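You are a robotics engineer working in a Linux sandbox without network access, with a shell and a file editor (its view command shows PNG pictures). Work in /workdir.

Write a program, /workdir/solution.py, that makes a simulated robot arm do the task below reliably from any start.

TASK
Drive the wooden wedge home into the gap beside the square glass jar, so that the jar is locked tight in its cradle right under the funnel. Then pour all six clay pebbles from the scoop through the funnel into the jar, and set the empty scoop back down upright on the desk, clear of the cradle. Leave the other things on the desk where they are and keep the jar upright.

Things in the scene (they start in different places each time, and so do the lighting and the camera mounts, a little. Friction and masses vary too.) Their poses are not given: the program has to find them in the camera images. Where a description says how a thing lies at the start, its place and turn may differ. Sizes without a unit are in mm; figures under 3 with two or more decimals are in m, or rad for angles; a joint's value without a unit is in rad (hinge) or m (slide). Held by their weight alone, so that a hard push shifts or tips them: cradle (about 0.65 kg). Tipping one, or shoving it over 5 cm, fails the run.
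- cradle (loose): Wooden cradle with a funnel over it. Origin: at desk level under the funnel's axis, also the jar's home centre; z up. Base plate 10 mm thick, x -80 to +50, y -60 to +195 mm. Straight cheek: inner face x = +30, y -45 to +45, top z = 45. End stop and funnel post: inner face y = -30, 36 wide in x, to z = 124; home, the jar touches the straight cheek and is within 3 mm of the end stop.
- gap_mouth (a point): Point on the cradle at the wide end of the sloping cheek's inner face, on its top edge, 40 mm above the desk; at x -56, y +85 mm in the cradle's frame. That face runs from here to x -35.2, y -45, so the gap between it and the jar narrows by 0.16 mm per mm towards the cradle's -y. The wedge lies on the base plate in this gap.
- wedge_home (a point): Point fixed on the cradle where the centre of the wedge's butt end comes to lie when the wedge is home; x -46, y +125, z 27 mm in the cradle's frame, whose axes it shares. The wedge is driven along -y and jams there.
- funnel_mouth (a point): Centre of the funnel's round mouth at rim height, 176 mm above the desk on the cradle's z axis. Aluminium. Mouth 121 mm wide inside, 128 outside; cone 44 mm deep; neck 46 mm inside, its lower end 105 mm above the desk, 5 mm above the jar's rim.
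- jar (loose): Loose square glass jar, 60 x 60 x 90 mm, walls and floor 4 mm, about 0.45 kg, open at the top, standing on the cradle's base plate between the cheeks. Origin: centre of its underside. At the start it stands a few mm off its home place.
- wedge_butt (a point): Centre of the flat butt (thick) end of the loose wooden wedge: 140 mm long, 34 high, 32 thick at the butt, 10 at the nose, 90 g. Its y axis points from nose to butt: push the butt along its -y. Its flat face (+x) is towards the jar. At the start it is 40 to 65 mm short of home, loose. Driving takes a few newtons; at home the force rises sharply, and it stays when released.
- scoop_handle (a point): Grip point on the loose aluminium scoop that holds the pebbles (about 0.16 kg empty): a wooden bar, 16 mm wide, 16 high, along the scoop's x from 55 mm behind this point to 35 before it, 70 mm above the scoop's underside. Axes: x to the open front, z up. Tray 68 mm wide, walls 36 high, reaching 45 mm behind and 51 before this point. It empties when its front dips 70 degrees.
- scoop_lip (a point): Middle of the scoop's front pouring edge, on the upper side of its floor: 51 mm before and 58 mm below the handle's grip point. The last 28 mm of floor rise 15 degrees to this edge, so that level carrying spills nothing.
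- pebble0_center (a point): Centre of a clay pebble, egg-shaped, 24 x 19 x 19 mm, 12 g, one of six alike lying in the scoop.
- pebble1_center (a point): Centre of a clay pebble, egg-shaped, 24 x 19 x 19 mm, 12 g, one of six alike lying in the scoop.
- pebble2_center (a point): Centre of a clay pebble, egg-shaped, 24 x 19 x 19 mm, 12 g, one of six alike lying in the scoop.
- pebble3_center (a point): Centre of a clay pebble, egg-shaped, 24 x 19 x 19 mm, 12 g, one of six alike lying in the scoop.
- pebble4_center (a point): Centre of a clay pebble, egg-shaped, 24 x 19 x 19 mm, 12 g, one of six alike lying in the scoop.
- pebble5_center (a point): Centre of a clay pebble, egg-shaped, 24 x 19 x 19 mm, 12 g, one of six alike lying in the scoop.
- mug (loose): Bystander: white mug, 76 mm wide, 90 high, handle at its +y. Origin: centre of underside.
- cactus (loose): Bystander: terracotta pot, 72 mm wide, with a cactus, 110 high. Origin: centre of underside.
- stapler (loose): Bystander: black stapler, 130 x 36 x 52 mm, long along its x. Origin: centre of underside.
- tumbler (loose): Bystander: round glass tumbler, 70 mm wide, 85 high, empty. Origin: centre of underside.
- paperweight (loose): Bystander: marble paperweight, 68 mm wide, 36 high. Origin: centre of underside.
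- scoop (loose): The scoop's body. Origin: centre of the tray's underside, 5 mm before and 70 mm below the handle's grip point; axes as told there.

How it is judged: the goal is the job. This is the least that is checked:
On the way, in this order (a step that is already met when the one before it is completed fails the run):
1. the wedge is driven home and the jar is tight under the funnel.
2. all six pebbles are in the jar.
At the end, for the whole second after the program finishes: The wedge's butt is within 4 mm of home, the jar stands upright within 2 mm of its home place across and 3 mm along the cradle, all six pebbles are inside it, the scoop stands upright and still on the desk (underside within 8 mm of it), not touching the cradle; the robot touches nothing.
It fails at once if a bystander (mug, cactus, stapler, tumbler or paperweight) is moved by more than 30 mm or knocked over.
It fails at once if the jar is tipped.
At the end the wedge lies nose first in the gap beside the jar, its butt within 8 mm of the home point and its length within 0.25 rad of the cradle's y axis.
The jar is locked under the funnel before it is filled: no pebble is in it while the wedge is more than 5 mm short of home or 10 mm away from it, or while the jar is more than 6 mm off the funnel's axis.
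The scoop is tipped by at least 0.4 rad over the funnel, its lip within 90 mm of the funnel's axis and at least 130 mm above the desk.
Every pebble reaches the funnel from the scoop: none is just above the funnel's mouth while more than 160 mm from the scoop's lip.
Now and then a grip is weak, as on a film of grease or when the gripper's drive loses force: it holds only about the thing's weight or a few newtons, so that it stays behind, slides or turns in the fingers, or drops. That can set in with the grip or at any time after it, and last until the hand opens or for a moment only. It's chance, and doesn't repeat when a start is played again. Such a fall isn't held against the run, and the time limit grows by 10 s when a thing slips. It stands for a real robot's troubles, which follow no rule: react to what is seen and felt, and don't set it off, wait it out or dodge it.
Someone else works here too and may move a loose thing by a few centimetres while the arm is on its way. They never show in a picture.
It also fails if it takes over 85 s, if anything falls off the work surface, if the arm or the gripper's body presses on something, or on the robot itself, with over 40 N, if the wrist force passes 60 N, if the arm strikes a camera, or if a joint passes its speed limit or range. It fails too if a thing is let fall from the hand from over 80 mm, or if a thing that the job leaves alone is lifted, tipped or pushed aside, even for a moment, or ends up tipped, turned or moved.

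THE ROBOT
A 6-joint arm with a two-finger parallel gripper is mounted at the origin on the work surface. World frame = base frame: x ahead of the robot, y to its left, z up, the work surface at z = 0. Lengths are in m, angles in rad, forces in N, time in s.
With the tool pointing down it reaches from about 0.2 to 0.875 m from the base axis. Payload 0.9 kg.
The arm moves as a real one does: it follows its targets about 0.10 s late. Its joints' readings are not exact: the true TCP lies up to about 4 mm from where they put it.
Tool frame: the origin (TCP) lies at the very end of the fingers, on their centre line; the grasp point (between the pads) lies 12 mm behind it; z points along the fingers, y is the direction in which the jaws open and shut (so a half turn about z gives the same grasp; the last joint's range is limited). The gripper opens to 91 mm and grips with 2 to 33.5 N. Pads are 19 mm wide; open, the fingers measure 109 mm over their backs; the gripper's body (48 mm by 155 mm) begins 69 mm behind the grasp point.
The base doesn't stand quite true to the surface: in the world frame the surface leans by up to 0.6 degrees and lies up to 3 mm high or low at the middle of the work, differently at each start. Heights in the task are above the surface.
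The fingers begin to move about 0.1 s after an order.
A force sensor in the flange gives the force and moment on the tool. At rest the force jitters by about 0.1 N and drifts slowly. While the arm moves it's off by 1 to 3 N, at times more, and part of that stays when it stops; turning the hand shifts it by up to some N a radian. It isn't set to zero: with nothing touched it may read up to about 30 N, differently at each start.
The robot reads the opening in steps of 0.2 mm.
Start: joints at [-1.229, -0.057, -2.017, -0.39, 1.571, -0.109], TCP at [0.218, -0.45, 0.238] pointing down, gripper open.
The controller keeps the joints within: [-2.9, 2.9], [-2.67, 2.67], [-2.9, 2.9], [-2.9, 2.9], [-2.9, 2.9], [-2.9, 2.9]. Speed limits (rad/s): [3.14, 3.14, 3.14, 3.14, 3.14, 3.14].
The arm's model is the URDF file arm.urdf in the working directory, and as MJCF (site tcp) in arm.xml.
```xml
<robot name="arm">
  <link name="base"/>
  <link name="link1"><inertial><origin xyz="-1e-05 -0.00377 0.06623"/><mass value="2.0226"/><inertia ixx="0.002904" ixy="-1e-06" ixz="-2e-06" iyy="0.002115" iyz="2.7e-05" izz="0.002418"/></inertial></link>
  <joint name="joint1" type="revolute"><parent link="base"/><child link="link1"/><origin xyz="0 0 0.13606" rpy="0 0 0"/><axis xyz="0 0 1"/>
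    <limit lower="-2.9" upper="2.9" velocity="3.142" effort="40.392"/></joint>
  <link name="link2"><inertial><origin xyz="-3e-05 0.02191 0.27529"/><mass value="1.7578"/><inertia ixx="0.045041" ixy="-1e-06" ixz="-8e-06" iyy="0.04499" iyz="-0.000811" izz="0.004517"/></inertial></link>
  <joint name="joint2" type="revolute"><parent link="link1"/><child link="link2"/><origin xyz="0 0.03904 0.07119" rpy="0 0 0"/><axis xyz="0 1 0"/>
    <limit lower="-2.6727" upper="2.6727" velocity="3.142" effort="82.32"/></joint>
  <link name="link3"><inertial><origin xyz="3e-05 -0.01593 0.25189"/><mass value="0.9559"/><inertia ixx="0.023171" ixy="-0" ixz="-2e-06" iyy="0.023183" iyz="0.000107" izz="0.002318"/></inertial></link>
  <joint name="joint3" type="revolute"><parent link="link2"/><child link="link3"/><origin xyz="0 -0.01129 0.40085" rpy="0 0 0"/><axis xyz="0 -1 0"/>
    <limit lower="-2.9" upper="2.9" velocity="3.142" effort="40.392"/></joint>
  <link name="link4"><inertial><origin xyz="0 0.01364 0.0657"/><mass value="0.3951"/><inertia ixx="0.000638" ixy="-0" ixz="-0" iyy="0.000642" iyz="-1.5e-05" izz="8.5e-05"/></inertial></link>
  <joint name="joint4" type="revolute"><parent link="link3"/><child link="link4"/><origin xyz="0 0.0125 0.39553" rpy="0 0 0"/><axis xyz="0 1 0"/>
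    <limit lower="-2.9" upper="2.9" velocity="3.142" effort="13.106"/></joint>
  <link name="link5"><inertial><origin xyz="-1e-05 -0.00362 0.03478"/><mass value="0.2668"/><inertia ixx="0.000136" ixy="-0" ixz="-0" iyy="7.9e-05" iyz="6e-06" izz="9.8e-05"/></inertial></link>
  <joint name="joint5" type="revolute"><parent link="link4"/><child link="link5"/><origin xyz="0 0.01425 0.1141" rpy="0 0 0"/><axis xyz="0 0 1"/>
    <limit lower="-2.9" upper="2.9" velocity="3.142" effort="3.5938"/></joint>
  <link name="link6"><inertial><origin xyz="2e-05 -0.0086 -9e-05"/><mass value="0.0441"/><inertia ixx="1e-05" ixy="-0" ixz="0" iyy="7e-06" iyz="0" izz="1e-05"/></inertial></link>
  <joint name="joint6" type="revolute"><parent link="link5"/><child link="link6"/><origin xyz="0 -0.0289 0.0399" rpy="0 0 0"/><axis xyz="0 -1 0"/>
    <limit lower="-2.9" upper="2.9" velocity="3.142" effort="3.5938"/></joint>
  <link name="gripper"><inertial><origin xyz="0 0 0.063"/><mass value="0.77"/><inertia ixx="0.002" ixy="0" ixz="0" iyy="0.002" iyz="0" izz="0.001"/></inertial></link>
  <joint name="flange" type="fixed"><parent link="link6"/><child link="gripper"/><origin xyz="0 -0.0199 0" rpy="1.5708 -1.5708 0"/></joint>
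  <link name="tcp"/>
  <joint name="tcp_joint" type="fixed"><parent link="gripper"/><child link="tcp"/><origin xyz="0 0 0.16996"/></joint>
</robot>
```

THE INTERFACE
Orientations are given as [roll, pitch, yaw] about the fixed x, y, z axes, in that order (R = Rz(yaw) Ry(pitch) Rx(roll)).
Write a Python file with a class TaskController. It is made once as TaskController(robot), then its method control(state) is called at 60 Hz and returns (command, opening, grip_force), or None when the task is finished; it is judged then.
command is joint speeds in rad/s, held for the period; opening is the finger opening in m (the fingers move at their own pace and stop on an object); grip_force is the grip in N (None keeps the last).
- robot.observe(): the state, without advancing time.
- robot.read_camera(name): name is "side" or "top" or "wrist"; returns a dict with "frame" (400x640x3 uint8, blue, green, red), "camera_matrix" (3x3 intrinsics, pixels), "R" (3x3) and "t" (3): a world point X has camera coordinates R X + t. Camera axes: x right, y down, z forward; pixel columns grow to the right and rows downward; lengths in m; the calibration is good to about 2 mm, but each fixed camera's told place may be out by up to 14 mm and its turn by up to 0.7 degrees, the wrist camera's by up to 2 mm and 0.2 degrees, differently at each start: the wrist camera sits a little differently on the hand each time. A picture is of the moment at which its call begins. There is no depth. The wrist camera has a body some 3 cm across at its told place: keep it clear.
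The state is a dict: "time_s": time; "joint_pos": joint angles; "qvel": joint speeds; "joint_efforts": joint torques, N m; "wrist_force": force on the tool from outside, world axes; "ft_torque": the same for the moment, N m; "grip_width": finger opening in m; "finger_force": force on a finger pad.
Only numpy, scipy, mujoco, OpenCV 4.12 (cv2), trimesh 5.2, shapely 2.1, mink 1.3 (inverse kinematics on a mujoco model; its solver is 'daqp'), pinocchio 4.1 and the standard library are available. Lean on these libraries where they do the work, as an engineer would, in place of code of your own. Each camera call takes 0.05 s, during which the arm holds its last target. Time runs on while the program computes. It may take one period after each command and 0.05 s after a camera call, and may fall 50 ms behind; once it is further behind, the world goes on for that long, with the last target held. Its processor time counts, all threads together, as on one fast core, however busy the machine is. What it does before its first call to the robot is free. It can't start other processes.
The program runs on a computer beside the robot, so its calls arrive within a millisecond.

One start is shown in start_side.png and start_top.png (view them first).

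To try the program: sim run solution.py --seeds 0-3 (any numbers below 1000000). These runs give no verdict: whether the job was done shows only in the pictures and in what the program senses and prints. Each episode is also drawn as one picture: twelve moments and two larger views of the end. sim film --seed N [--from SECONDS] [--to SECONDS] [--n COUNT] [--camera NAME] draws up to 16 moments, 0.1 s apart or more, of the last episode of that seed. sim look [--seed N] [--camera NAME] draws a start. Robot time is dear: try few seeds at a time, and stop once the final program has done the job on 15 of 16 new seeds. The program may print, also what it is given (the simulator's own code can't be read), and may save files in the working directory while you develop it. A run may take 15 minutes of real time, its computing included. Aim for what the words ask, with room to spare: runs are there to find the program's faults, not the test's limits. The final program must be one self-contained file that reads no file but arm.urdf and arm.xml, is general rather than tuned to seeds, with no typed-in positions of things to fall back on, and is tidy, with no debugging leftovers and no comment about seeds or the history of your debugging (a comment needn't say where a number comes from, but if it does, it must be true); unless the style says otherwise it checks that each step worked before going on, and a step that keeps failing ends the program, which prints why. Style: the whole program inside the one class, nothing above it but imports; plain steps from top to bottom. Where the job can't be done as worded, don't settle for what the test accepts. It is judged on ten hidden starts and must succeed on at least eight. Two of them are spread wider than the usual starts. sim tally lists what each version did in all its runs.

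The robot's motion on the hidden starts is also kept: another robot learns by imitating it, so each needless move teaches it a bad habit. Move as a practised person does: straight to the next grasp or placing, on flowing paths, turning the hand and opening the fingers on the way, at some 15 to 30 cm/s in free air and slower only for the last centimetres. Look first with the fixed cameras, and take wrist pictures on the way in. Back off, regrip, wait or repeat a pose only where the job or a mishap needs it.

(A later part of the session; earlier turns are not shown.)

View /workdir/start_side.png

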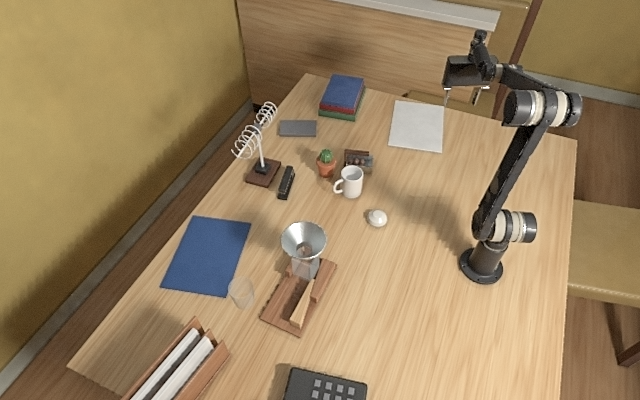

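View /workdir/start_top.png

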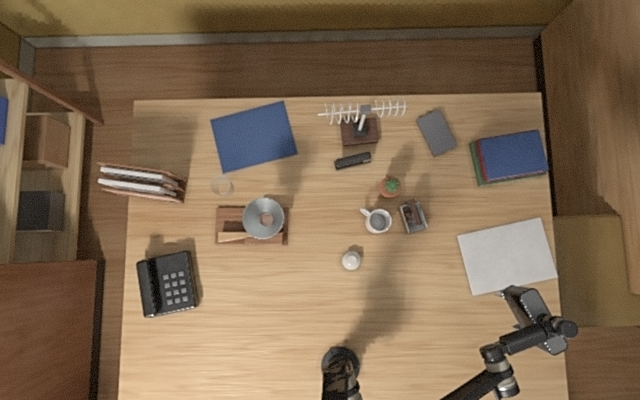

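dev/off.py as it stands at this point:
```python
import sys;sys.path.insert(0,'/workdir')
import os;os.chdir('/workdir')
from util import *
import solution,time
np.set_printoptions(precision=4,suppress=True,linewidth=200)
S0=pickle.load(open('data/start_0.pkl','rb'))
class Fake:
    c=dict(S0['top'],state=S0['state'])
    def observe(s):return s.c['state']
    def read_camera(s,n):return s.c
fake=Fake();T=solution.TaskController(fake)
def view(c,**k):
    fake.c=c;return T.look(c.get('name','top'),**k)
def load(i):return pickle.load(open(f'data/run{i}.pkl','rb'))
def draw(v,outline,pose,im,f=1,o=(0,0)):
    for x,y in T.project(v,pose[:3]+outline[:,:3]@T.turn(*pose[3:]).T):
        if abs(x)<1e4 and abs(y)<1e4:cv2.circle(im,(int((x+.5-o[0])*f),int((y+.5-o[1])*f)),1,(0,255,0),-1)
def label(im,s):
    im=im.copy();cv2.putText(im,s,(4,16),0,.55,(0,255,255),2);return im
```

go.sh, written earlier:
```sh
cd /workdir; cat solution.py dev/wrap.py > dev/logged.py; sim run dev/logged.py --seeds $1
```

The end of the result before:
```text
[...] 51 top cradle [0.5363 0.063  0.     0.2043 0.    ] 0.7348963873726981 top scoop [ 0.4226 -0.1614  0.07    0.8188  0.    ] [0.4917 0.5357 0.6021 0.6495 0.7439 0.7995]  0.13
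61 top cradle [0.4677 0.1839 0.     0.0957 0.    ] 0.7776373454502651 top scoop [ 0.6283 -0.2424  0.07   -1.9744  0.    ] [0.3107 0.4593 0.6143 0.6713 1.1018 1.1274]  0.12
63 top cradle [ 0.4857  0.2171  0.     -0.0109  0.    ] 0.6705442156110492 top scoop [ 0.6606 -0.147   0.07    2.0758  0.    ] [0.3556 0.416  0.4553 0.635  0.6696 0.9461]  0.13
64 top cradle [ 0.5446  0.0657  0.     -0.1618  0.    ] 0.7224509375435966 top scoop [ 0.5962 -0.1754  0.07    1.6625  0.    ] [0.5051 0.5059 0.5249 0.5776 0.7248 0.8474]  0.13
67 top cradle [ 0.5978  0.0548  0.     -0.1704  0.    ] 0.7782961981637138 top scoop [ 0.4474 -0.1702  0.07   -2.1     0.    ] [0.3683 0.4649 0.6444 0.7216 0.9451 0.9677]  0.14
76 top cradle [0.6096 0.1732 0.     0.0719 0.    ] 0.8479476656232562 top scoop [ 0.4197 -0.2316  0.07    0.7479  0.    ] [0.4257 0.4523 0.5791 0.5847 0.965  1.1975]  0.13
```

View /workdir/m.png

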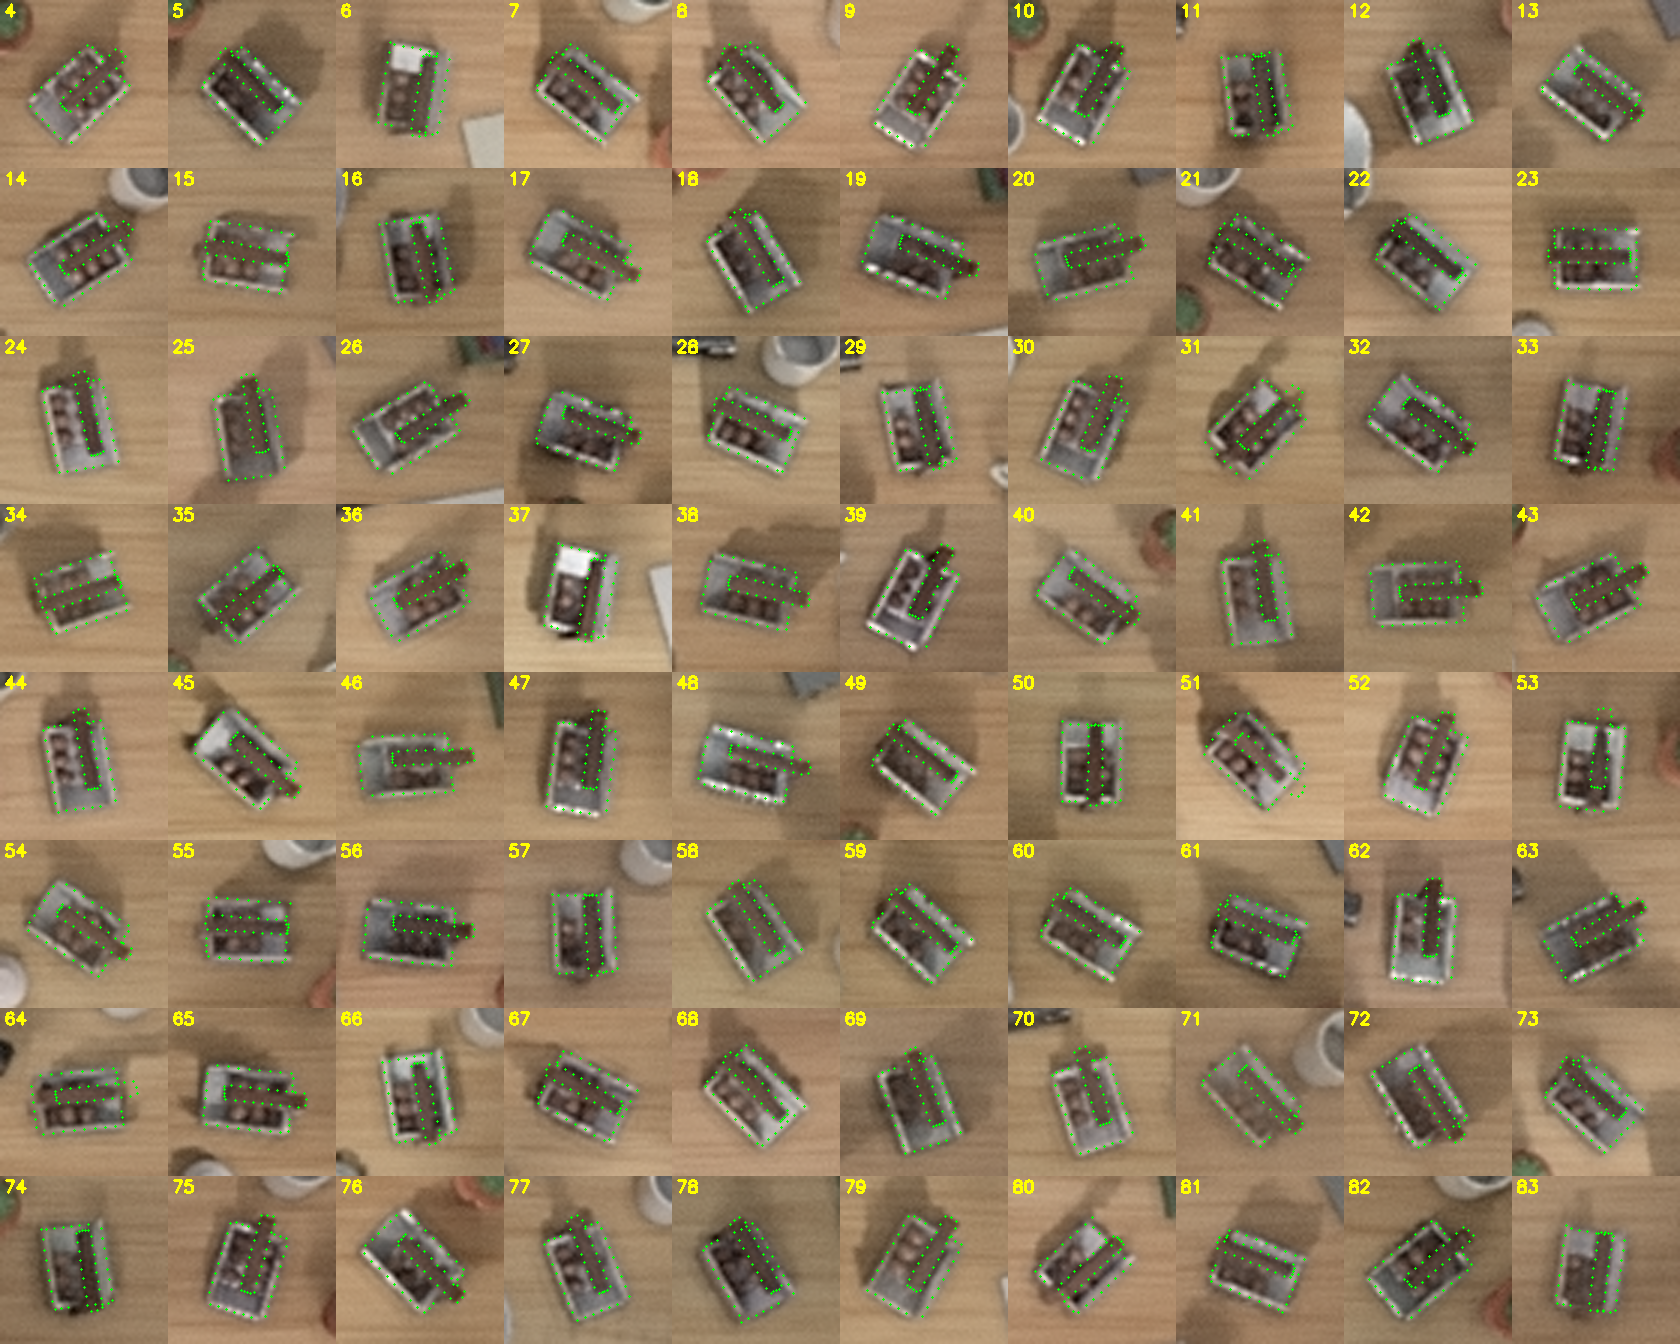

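```bash
cd /workdir; cat > dev/show.py <<'E'
from off import *
log,pics=load(sys.argv[1]);a=float(sys.argv[2]) if len(sys.argv)>2 else 0;b=float(sys.argv[3]) if len(sys.argv)>3 else 99
log=[l for l in log if a<=l['time_s']<=b]
A=lambda k:np.array([l[k] for l in log]);t=A('time_s')
P=np.array([fk(q)[0] for q in A('joint_pos')])
sp=np.linalg.norm(np.gradient(P,t,axis=0),axis=1)
plot([('pos',t,P-P[0]*(a>0)),('speed',t,sp),('qvel',t,A('qvel')),('F',t,A('wrist_force')-A('wrist_force')[0]),('T',t,A('ft_torque')-A('ft_torque')[0]),('w',t,np.clip(A('grip_width'),.012,.02)),('ff',t,A('finger_force'))],'m.png',H=170)
ims=[label(cv2.resize(p['frame'],None,fx=.6,fy=.6,interpolation=cv2.INTER_AREA),'%.2f'%p['state']['time_s']) for p in pics if a<=p['state']['time_s']<=b]
if ims:cv2.imwrite('m2.png',grid(ims,5))
E
sh dev/go.sh 0; cd dev; python show.py 0
```

View /workdir/m.png

View /workdir/m2.png

```text
seed 0: ran (30.44 s, 0.16 s of it while the program computed)
  peaks (forces smoothed over 0.04 s; joint_speed as a share of its limit): {'wrist_N': 4.87, 'joint_speed': 0.48}
  printed:
    top cradle [ 0.4962  0.1568  0.     -0.3159  0.    ] 0.7096264021737235
    top scoop [ 0.5692 -0.2146  0.07   -0.812   0.    ] [0.4164 0.4925 0.5162 0.5811 1.1318 1.1573]
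    wedge 3.2 0.228486190142051 [ 0.4834  0.1517  0.0057 -0.3091  0.    ] 0.7482697698805068 [-0.0576  0.1864  0.027 ] 0.021763199999999927 0.9954829216003418
    wedge 3.9 0.16004091162217973 [ 0.4862  0.1512  0.0049 -0.2869  0.    ] 0.6966035706656319 [-0.0559  0.1867  0.027 ] 0.0007776000000000449 0.992791493733724
    wedge 8.5 0.17576218141523836 [ 0.4865  0.1432  0.0044 -0.2716  0.    ] 0.7068899131956554 [-0.0476  0.1243  0.027 ] -0.0035251199999999927 0.8945967632791271
    flip 0.8328322875194061 0.5932720502217611
    scoop 10.4833 0.21554641504531438 [ 0.5638 -0.2157  0.072  -0.7624  0.    ] 0.8213818378937551
    scoop 12.8333 0.09621010080529036 [ 0.5613 -0.2154  0.0724 -0.7662  0.    ] 0.7939269676637114
    scoop 13.2833 0.07266027855010507 [ 0.561  -0.2147  0.0723 -0.7562  0.    ] 0.9132042500510145
    held 14.2667 [-0.006  -0.0013  0.0122  0.     -0.0559] 0.7211626493013822
    held 15.2 [-0.0063 -0.0015  0.0113  0.     -0.0571] 0.6871372002821703
    held 18.8167 [-0.006  -0.001   0.0106  0.     -0.0794] 0.5108909117869842
    held 19.2833 [-0.0064 -0.001   0.0115  0.     -0.0872] 0.5401124709691757
    held 19.75 [-0.0063 -0.0009  0.0119  0.     -0.0832] 0.5122696130703657
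    held 20.2167 [-0.0064 -0.0008  0.0115  0.     -0.0806] 0.48384605309902096
    held 20.6833 [-0.0059 -0.0012  0.0147  0.     -0.2031] 0.44759848178961337
    held 21.15 [-0.0073 -0.0006  0.0109  0.     -0.1872] 0.4669474332760542
    held 21.6167 [-0.0076 -0.0009  0.0123  0.     -0.1075] 0.5051018030215533
    held 22.0833 [-0.007  -0.0007  0.0129  0.     -0.1588] 0.5240967946174817
    saved run 0
seed 0 drawn, picture: /workdir/pics/film_4_0.png
1 run
```

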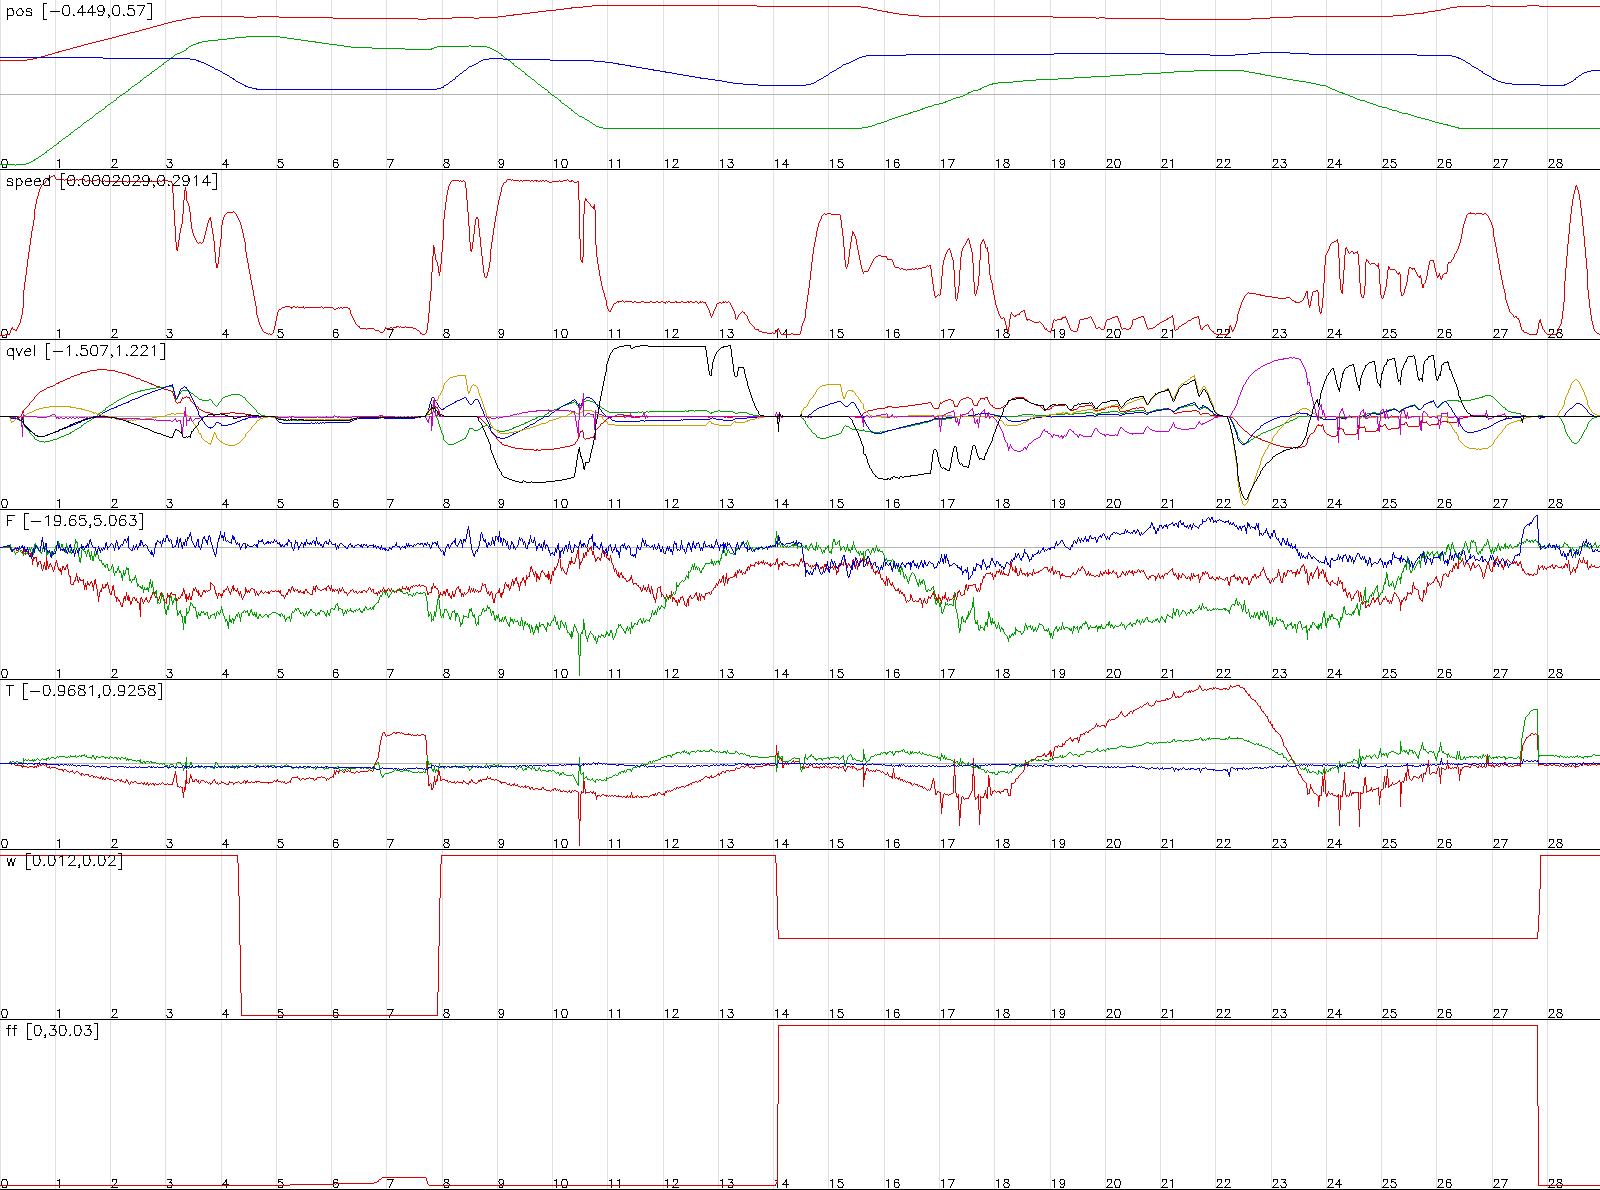

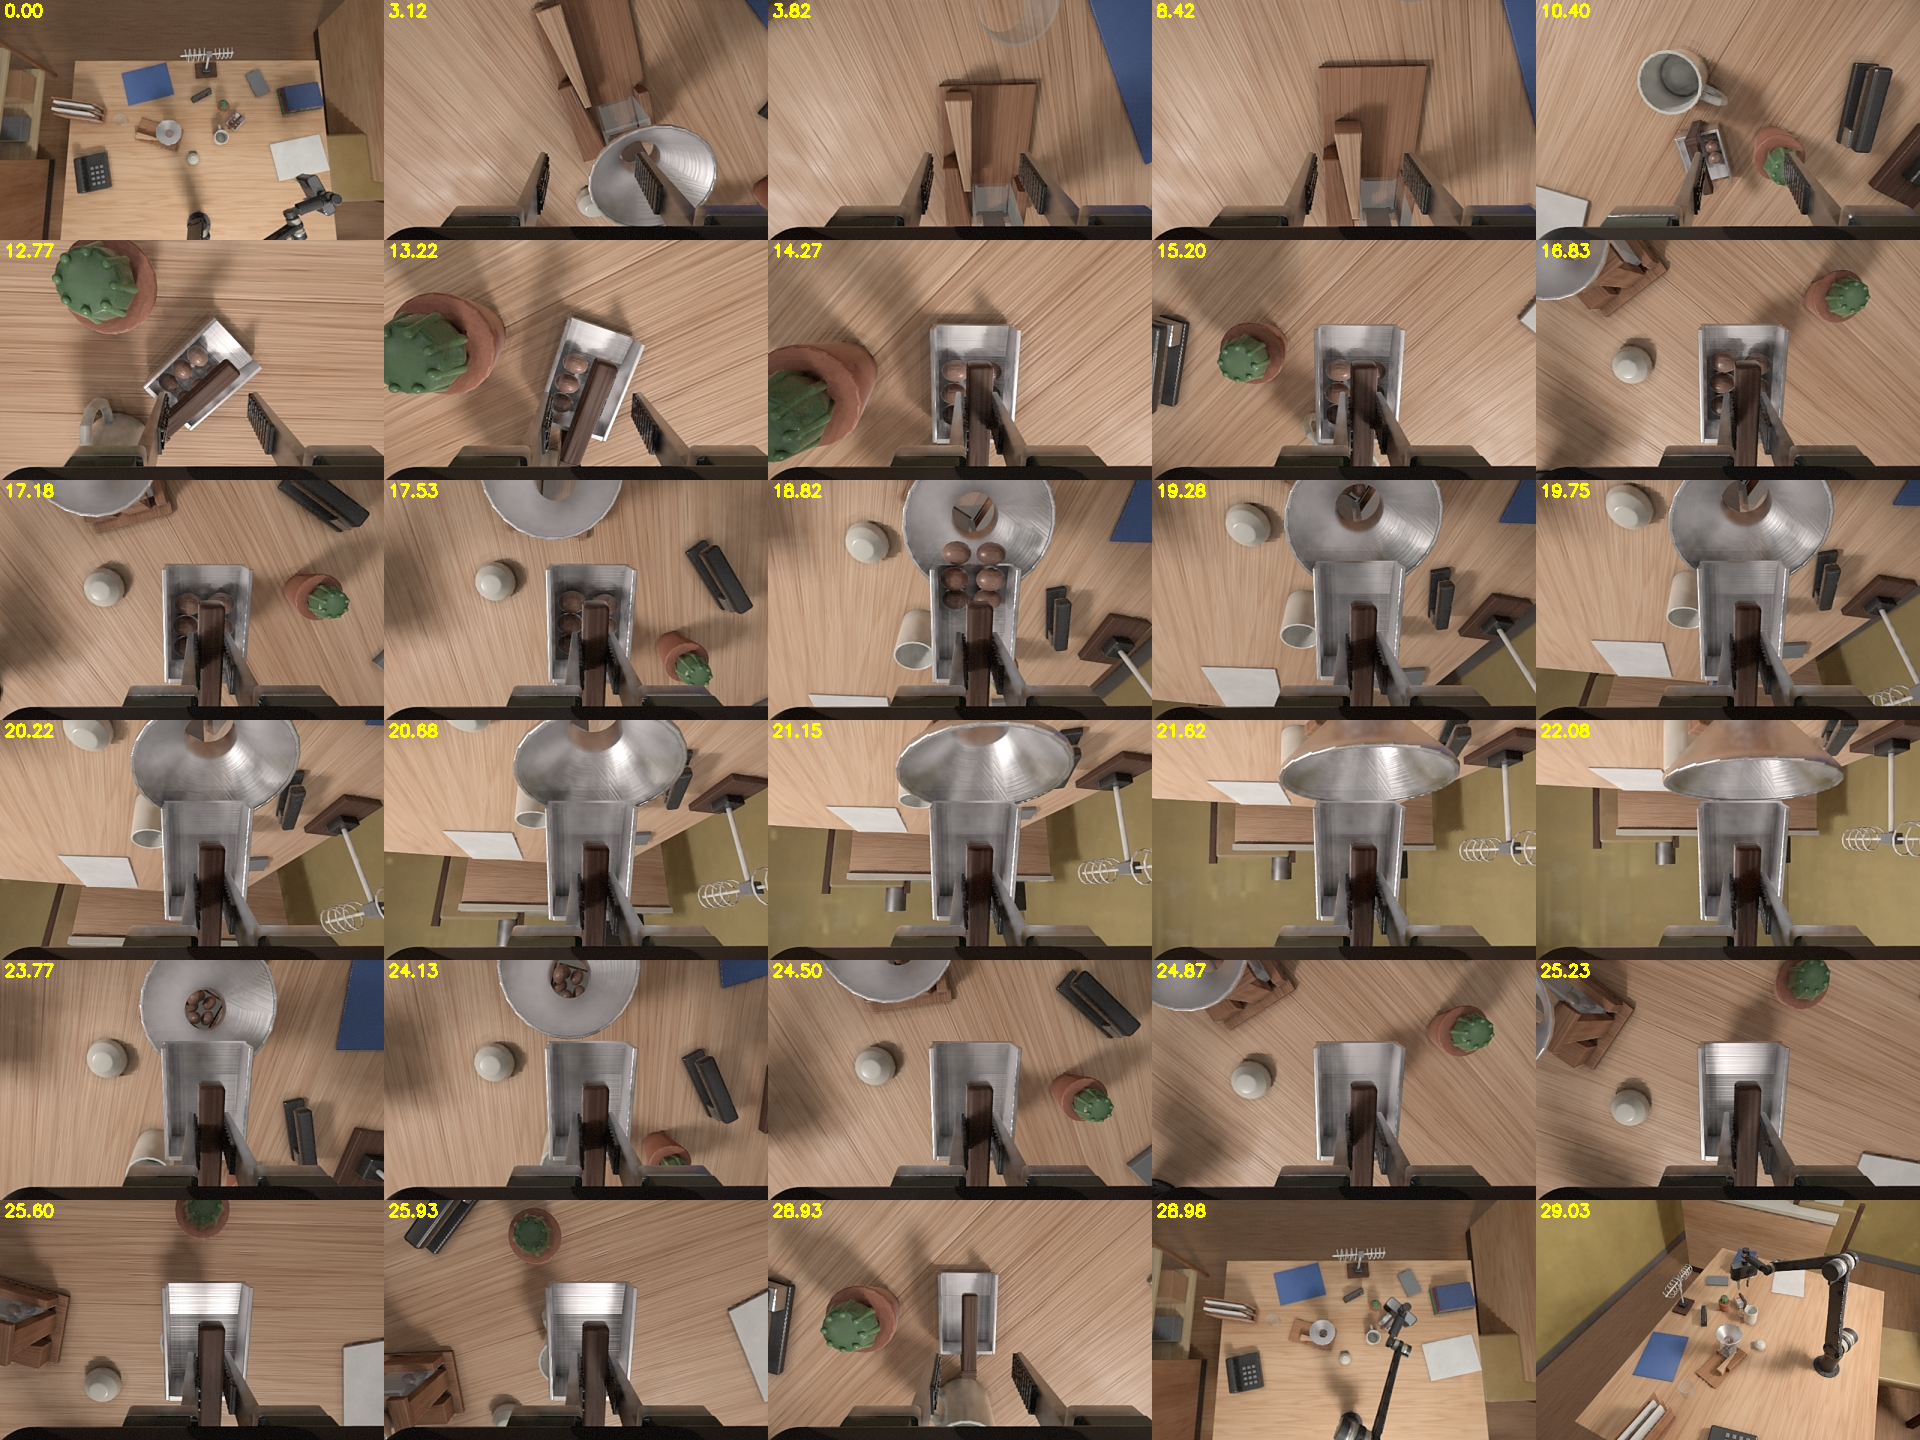

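```bash
cd /workdir/dev; cat > push.py <<'E'
from off import *
S=[]
for r in sys.argv[1:]:
    log,pics=load(r)
    L=[l for l in log[:900] if l['p'][2]<.04 and l['op']<.02]
    t=np.array([l['time_s'] for l in L]);h=L[-1]['p'][3];b=np.array([np.cos(h),np.sin(h),0]);n=np.cross([0,0,1],b)
    F=np.array([l['wrist_force']@b for l in L]);M=np.array([l['ft_torque']@n for l in L])/-.167;y=np.array([fk(l['joint_pos'])[0]@b for l in L]);yc=np.array([l['p'][:3]@b for l in L])
    k=25
    S+=[(r+' F(red) M(green)',t,np.c_[F-F[k-8:k].mean(),M-M[k-8:k].mean()])]
    if len(sys.argv)<3:S+=[('y',t,np.c_[y,yc]-y.min())]
plot(S,'m.png',H=260,W=1300)
E
python push.py 0
```

View /workdir/m.png

```bash
cd /workdir/dev; python -c "
from off import *
log,pics=load(0)
cv2.imwrite('m2.png',grid([up(pics[3]['frame'][90:400,170:480],2),up(pics[7]['frame'][90:400,170:480],2),up(pics[20]['frame'][:310,170:480],2),up(pics[-2]['frame'][190:252,250:312],10),up(pics[-1]['frame'][205:267,290:352],10),up(pics[13]['frame'][:310,170:480],2)],3))"
```

View /workdir/m2.png

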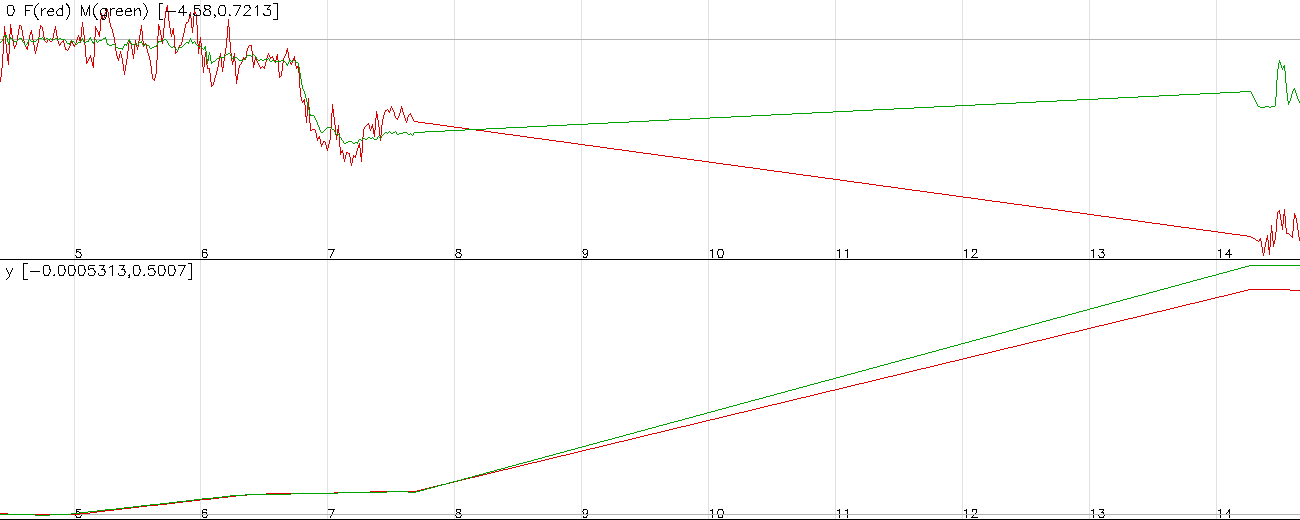

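```text
Traceback (most recent call last):
  File "<string>", line 2, in <module>
    from off import *
  File "/workdir/dev/off.py", line 3, in <module>
    from util import *
ModuleNotFoundError: No module named 'util'
```

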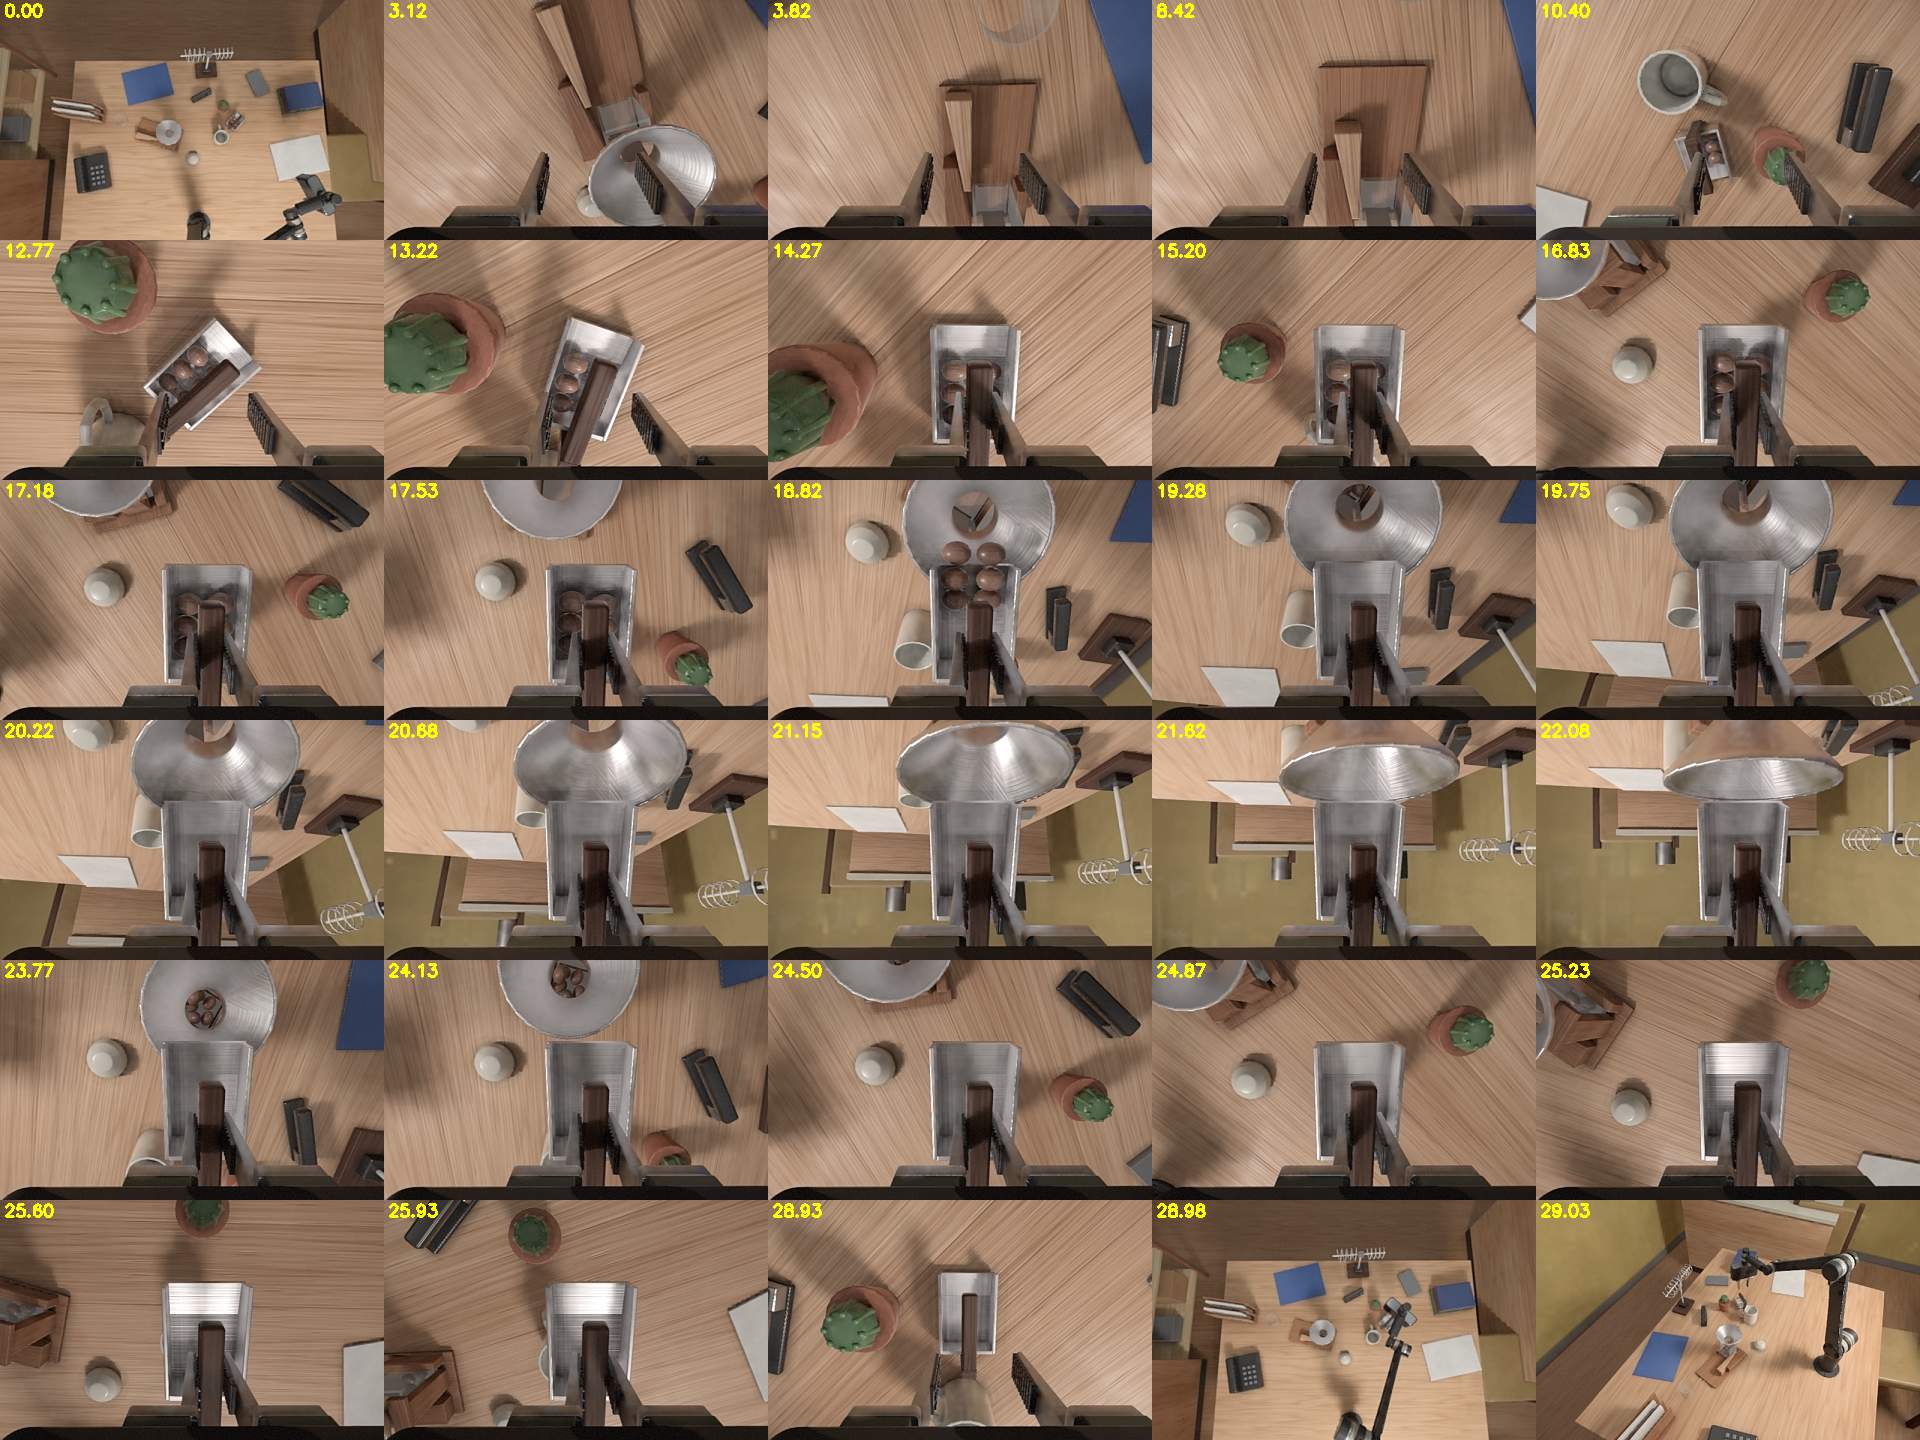

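```bash
cd /workdir/dev; sed -i "1s|.*|import sys;sys.path[:0]=['/workdir','/workdir/dev']|" off.py; sed -i "s/log\[:900\]/log[:620]/; s/\/-.167/\/-.167/" push.py; python push.py 0; python -c "
from off import *
log,pics=load(0)
cv2.imwrite('m2.png',np.vstack([grid([up(pics[3]['frame'][90:400,170:480],2),up(pics[7]['frame'][90:400,170:480],2),up(pics[20]['frame'][:310,170:480],2),up(pics[-2]['frame'][190:252,250:312],10),up(pics[-1]['frame'][205:267,290:352],10),up(pics[13]['frame'][:310,170:480],2)],3),cv2.resize(cv2.imread('m.png'),(1860,520))]))"
```

View /workdir/m2.png

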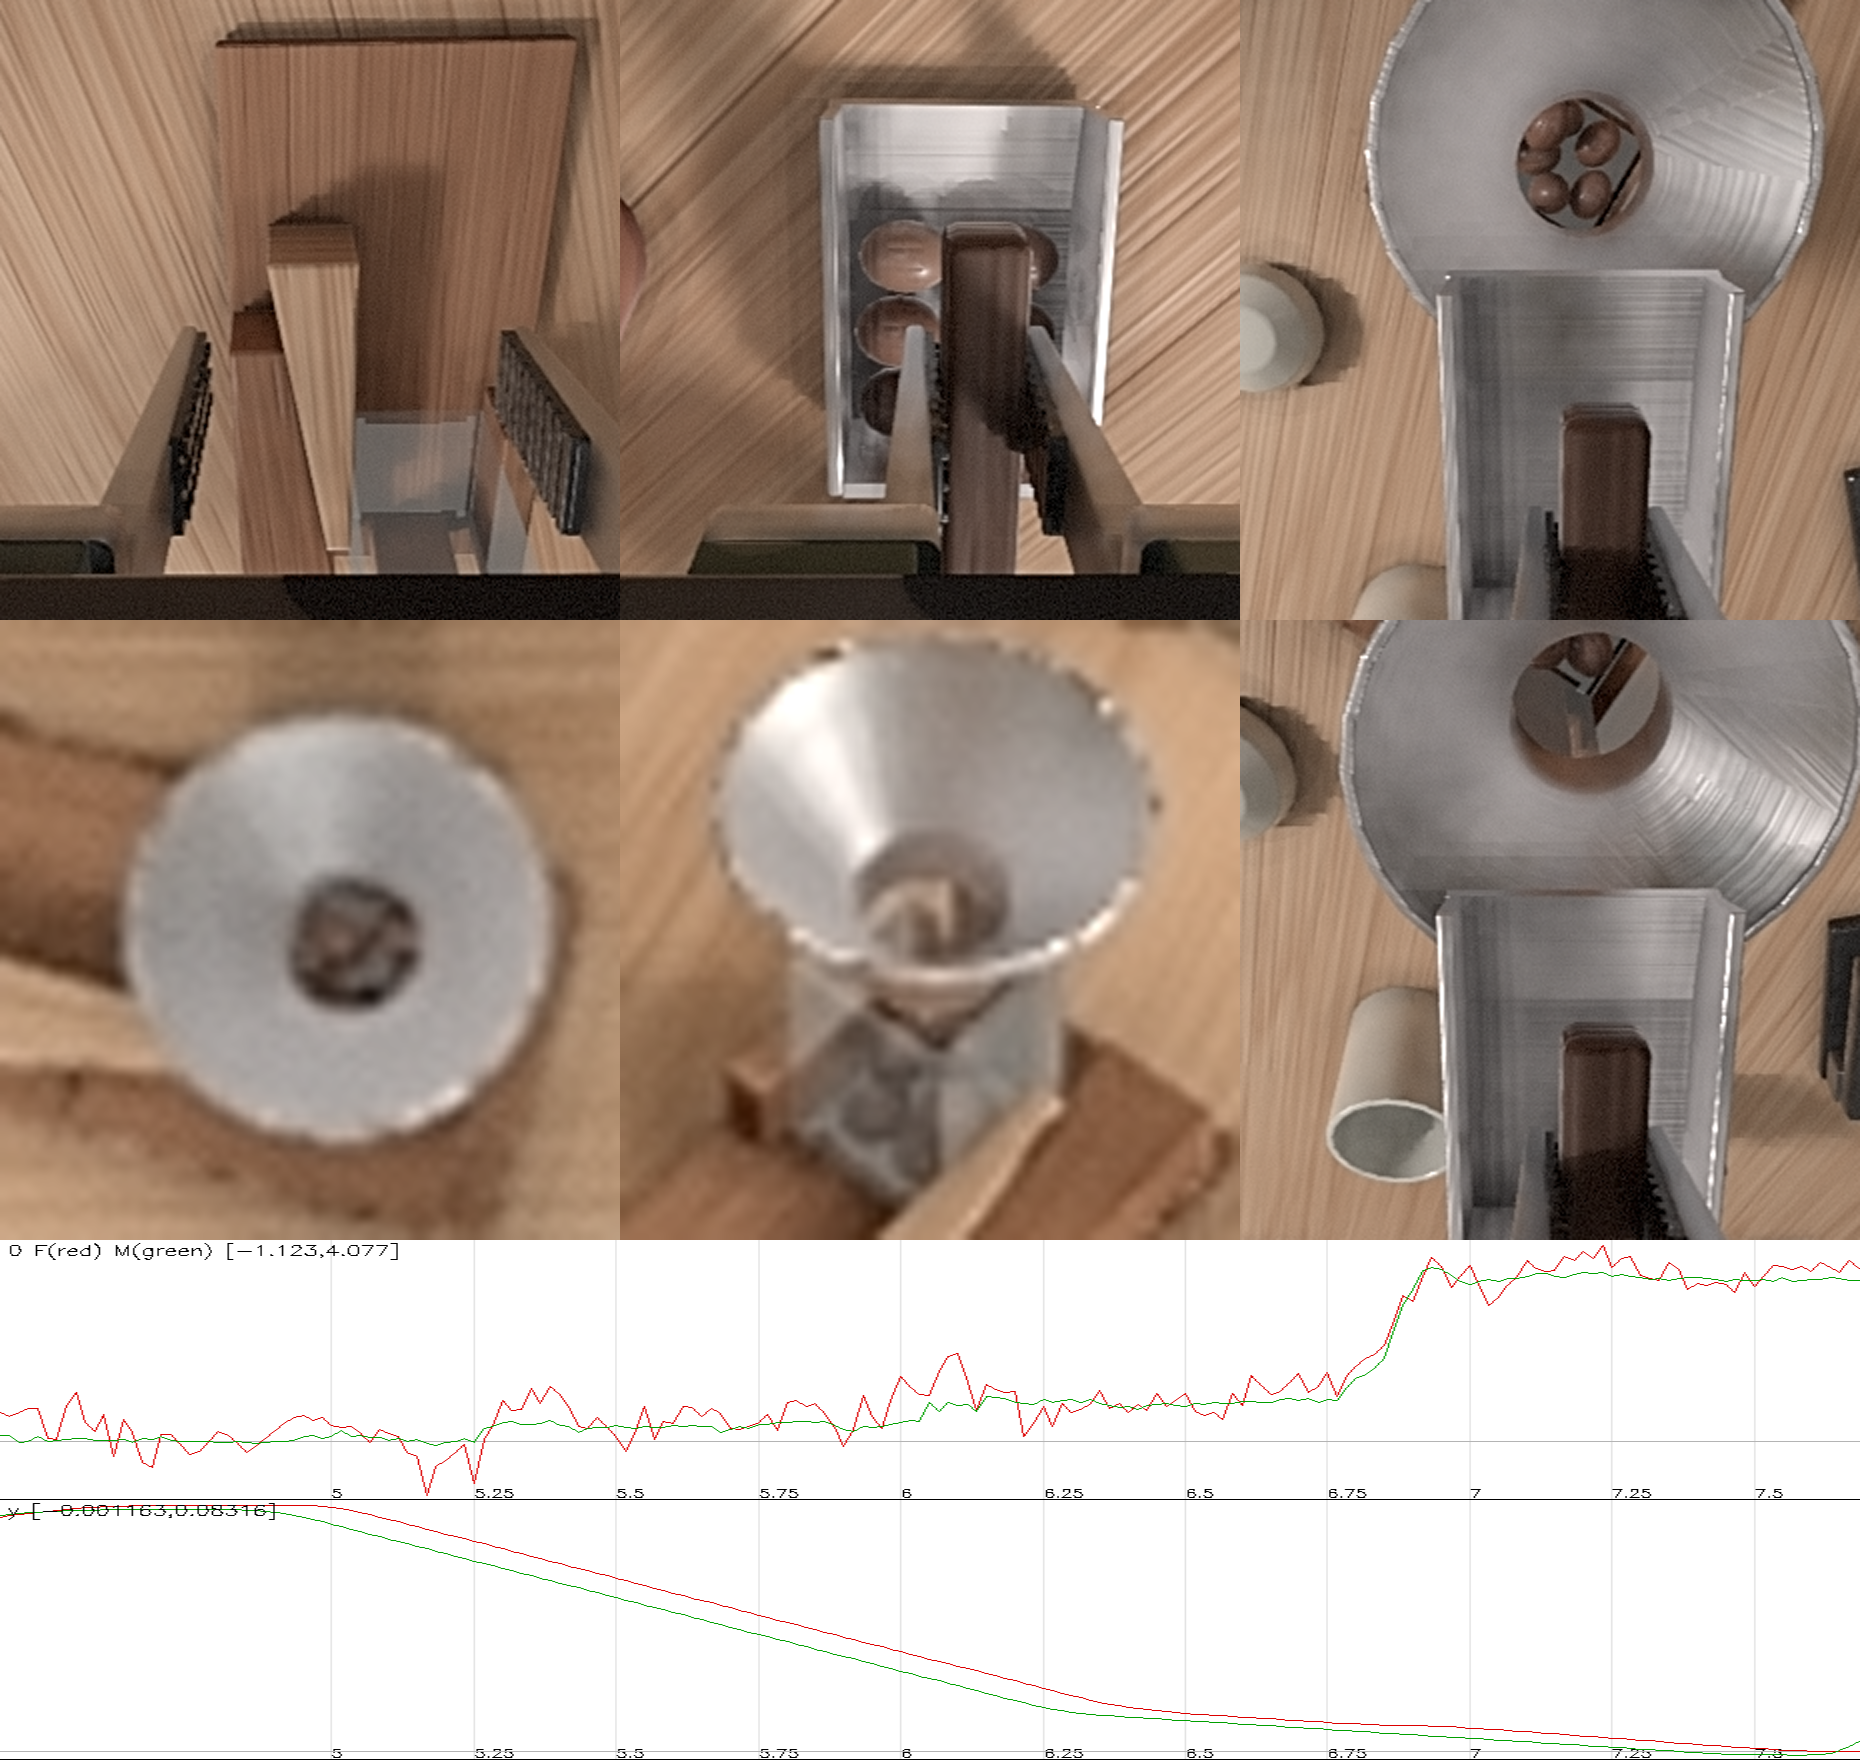

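```bash
cd /workdir/dev; cat > jam.py <<'E'
import mujoco,numpy as np,sys,itertools
from multiprocessing import Pool
from scipy.spatial.transform import Rotation as R
def build(mu,cd):
    g=[];N=24
    for i in range(N):
        a=2*np.pi*i/N
        for (r0,z0,r1,z1) in ((.023,.132,.0605,.176),(.023,.105,.023,.132)):
            L=np.hypot(r1-r0,z1-z0);t=np.arctan2(r1-r0,z1-z0);r=(r0+r1)/2+.002*np.cos(t);z=(z0+z1)/2-.002*np.sin(t)
            q=R.from_euler('ZY',[a,t]).as_quat(scalar_first=True)
            g.append(f'<geom type="box" size=".002 {r1*np.tan(np.pi/N)+.0003} {L/2}" pos="{r*np.cos(a)} {r*np.sin(a)} {z}" quat="{" ".join(map(str,q))}"/>')
    sc='''<geom type="box" size=".034 .034 .002" pos="-.062 0 -.009"/><geom type="box" size=".0145 .034 .002" pos="-.0135 0 -.0055" euler="0 -15 0"/>
    <geom type="box" size=".048 .0015 .018" pos="-.048 .0325 .006"/><geom type="box" size=".048 .0015 .018" pos="-.048 -.0325 .006"/><geom type="box" size=".0015 .034 .018" pos="-.0945 0 .006"/>'''
    pb=''.join(f'<body><freejoint/><geom type="ellipsoid" size=".0095 .012 .0095" mass=".012" contype="3" conaffinity="3"/></body>' for i in range(6))
    return mujoco.MjModel.from_xml_string(f'''<mujoco><option timestep=".002" cone="elliptic" integrator="implicitfast"/><default><geom friction="{mu} .003 .0002" condim="{cd}" solref=".006 1" contype="1" conaffinity="2"/></default><worldbody>{"".join(g)}
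    <body><joint type="slide" axis="0 0 1" armature="1000"/><joint axis="0 1 0" armature="1000"/>{sc}</body>{pb}</worldbody></mujoco>''')
def trial(a):
    (ahead,side,rate),seed=a;rng=np.random.default_rng(seed);m=build(rng.uniform(.25,.8),int(rng.choice([3,6])));d=mujoco.MjData(m)
    p=np.array([ahead,side,.196])+rng.normal(0,.003,3)*[1,1,.5];m.body_pos[1]=p
    for i in range(6):
        d.qpos[2+7*i:5+7*i]=p+[-.038-.0215*(i//2)+rng.normal(0,.0005),(-1)**i*.0145+rng.normal(0,.0012),.003]
        d.qpos[5+7*i:9+7*i]=R.from_euler('z',rng.normal(0,.12)).as_quat(scalar_first=True)
    T=.2+1.3/rate
    while d.time<T+1:
        d.qpos[0]=0;d.qvel[0]=0;d.qpos[1]=np.clip((d.time-.2)*rate,0,1.3);d.qvel[1]=rate*(.2<d.time<T);mujoco.mj_step(m,d)
        P=d.qpos[2:].reshape(6,7)[:,:3]
        if ((P[:,2]<.12)&(P[:,2]>.1)&(np.hypot(P[:,0],P[:,1])>.03)).any():return 2
        if (P[:,2]<.09).all():return 0
    return 1
if __name__=='__main__':
  with Pool(4) as P:
    for c in itertools.product((-.03,-.015,0.),(0,.008,.016),(.3,.6)):
        r=np.array(P.map(trial,[(c,s) for s in range(300)]));print(c,'jam',(r==1).sum(),'spill',(r==2).sum(),flush=True)
E
time python jam.py
```

```text
(-0.03, 0, 0.3) jam 0 spill 0
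(-0.03, 0, 0.6) jam 0 spill 0
(-0.03, 0.008, 0.3) jam 0 spill 0
(-0.03, 0.008, 0.6) jam 0 spill 0
(-0.03, 0.016, 0.3) jam 0 spill 0
(-0.03, 0.016, 0.6) jam 0 spill 0
(-0.015, 0, 0.3) jam 0 spill 0
(-0.015, 0, 0.6) jam 0 spill 0
(-0.015, 0.008, 0.3) jam 0 spill 0
(-0.015, 0.008, 0.6) jam 0 spill 0
(-0.015, 0.016, 0.3) jam 0 spill 0
(-0.015, 0.016, 0.6) jam 0 spill 0
(0.0, 0, 0.3) jam 0 spill 0
(0.0, 0, 0.6) jam 0 spill 0
(0.0, 0.008, 0.3) jam 0 spill 0
(0.0, 0.008, 0.6) jam 0 spill 0
(0.0, 0.016, 0.3) jam 0 spill 0
(0.0, 0.016, 0.6) jam 0 spill 0

real	1m20.457s
user	5m8.771s
sys	0m0.563s
```

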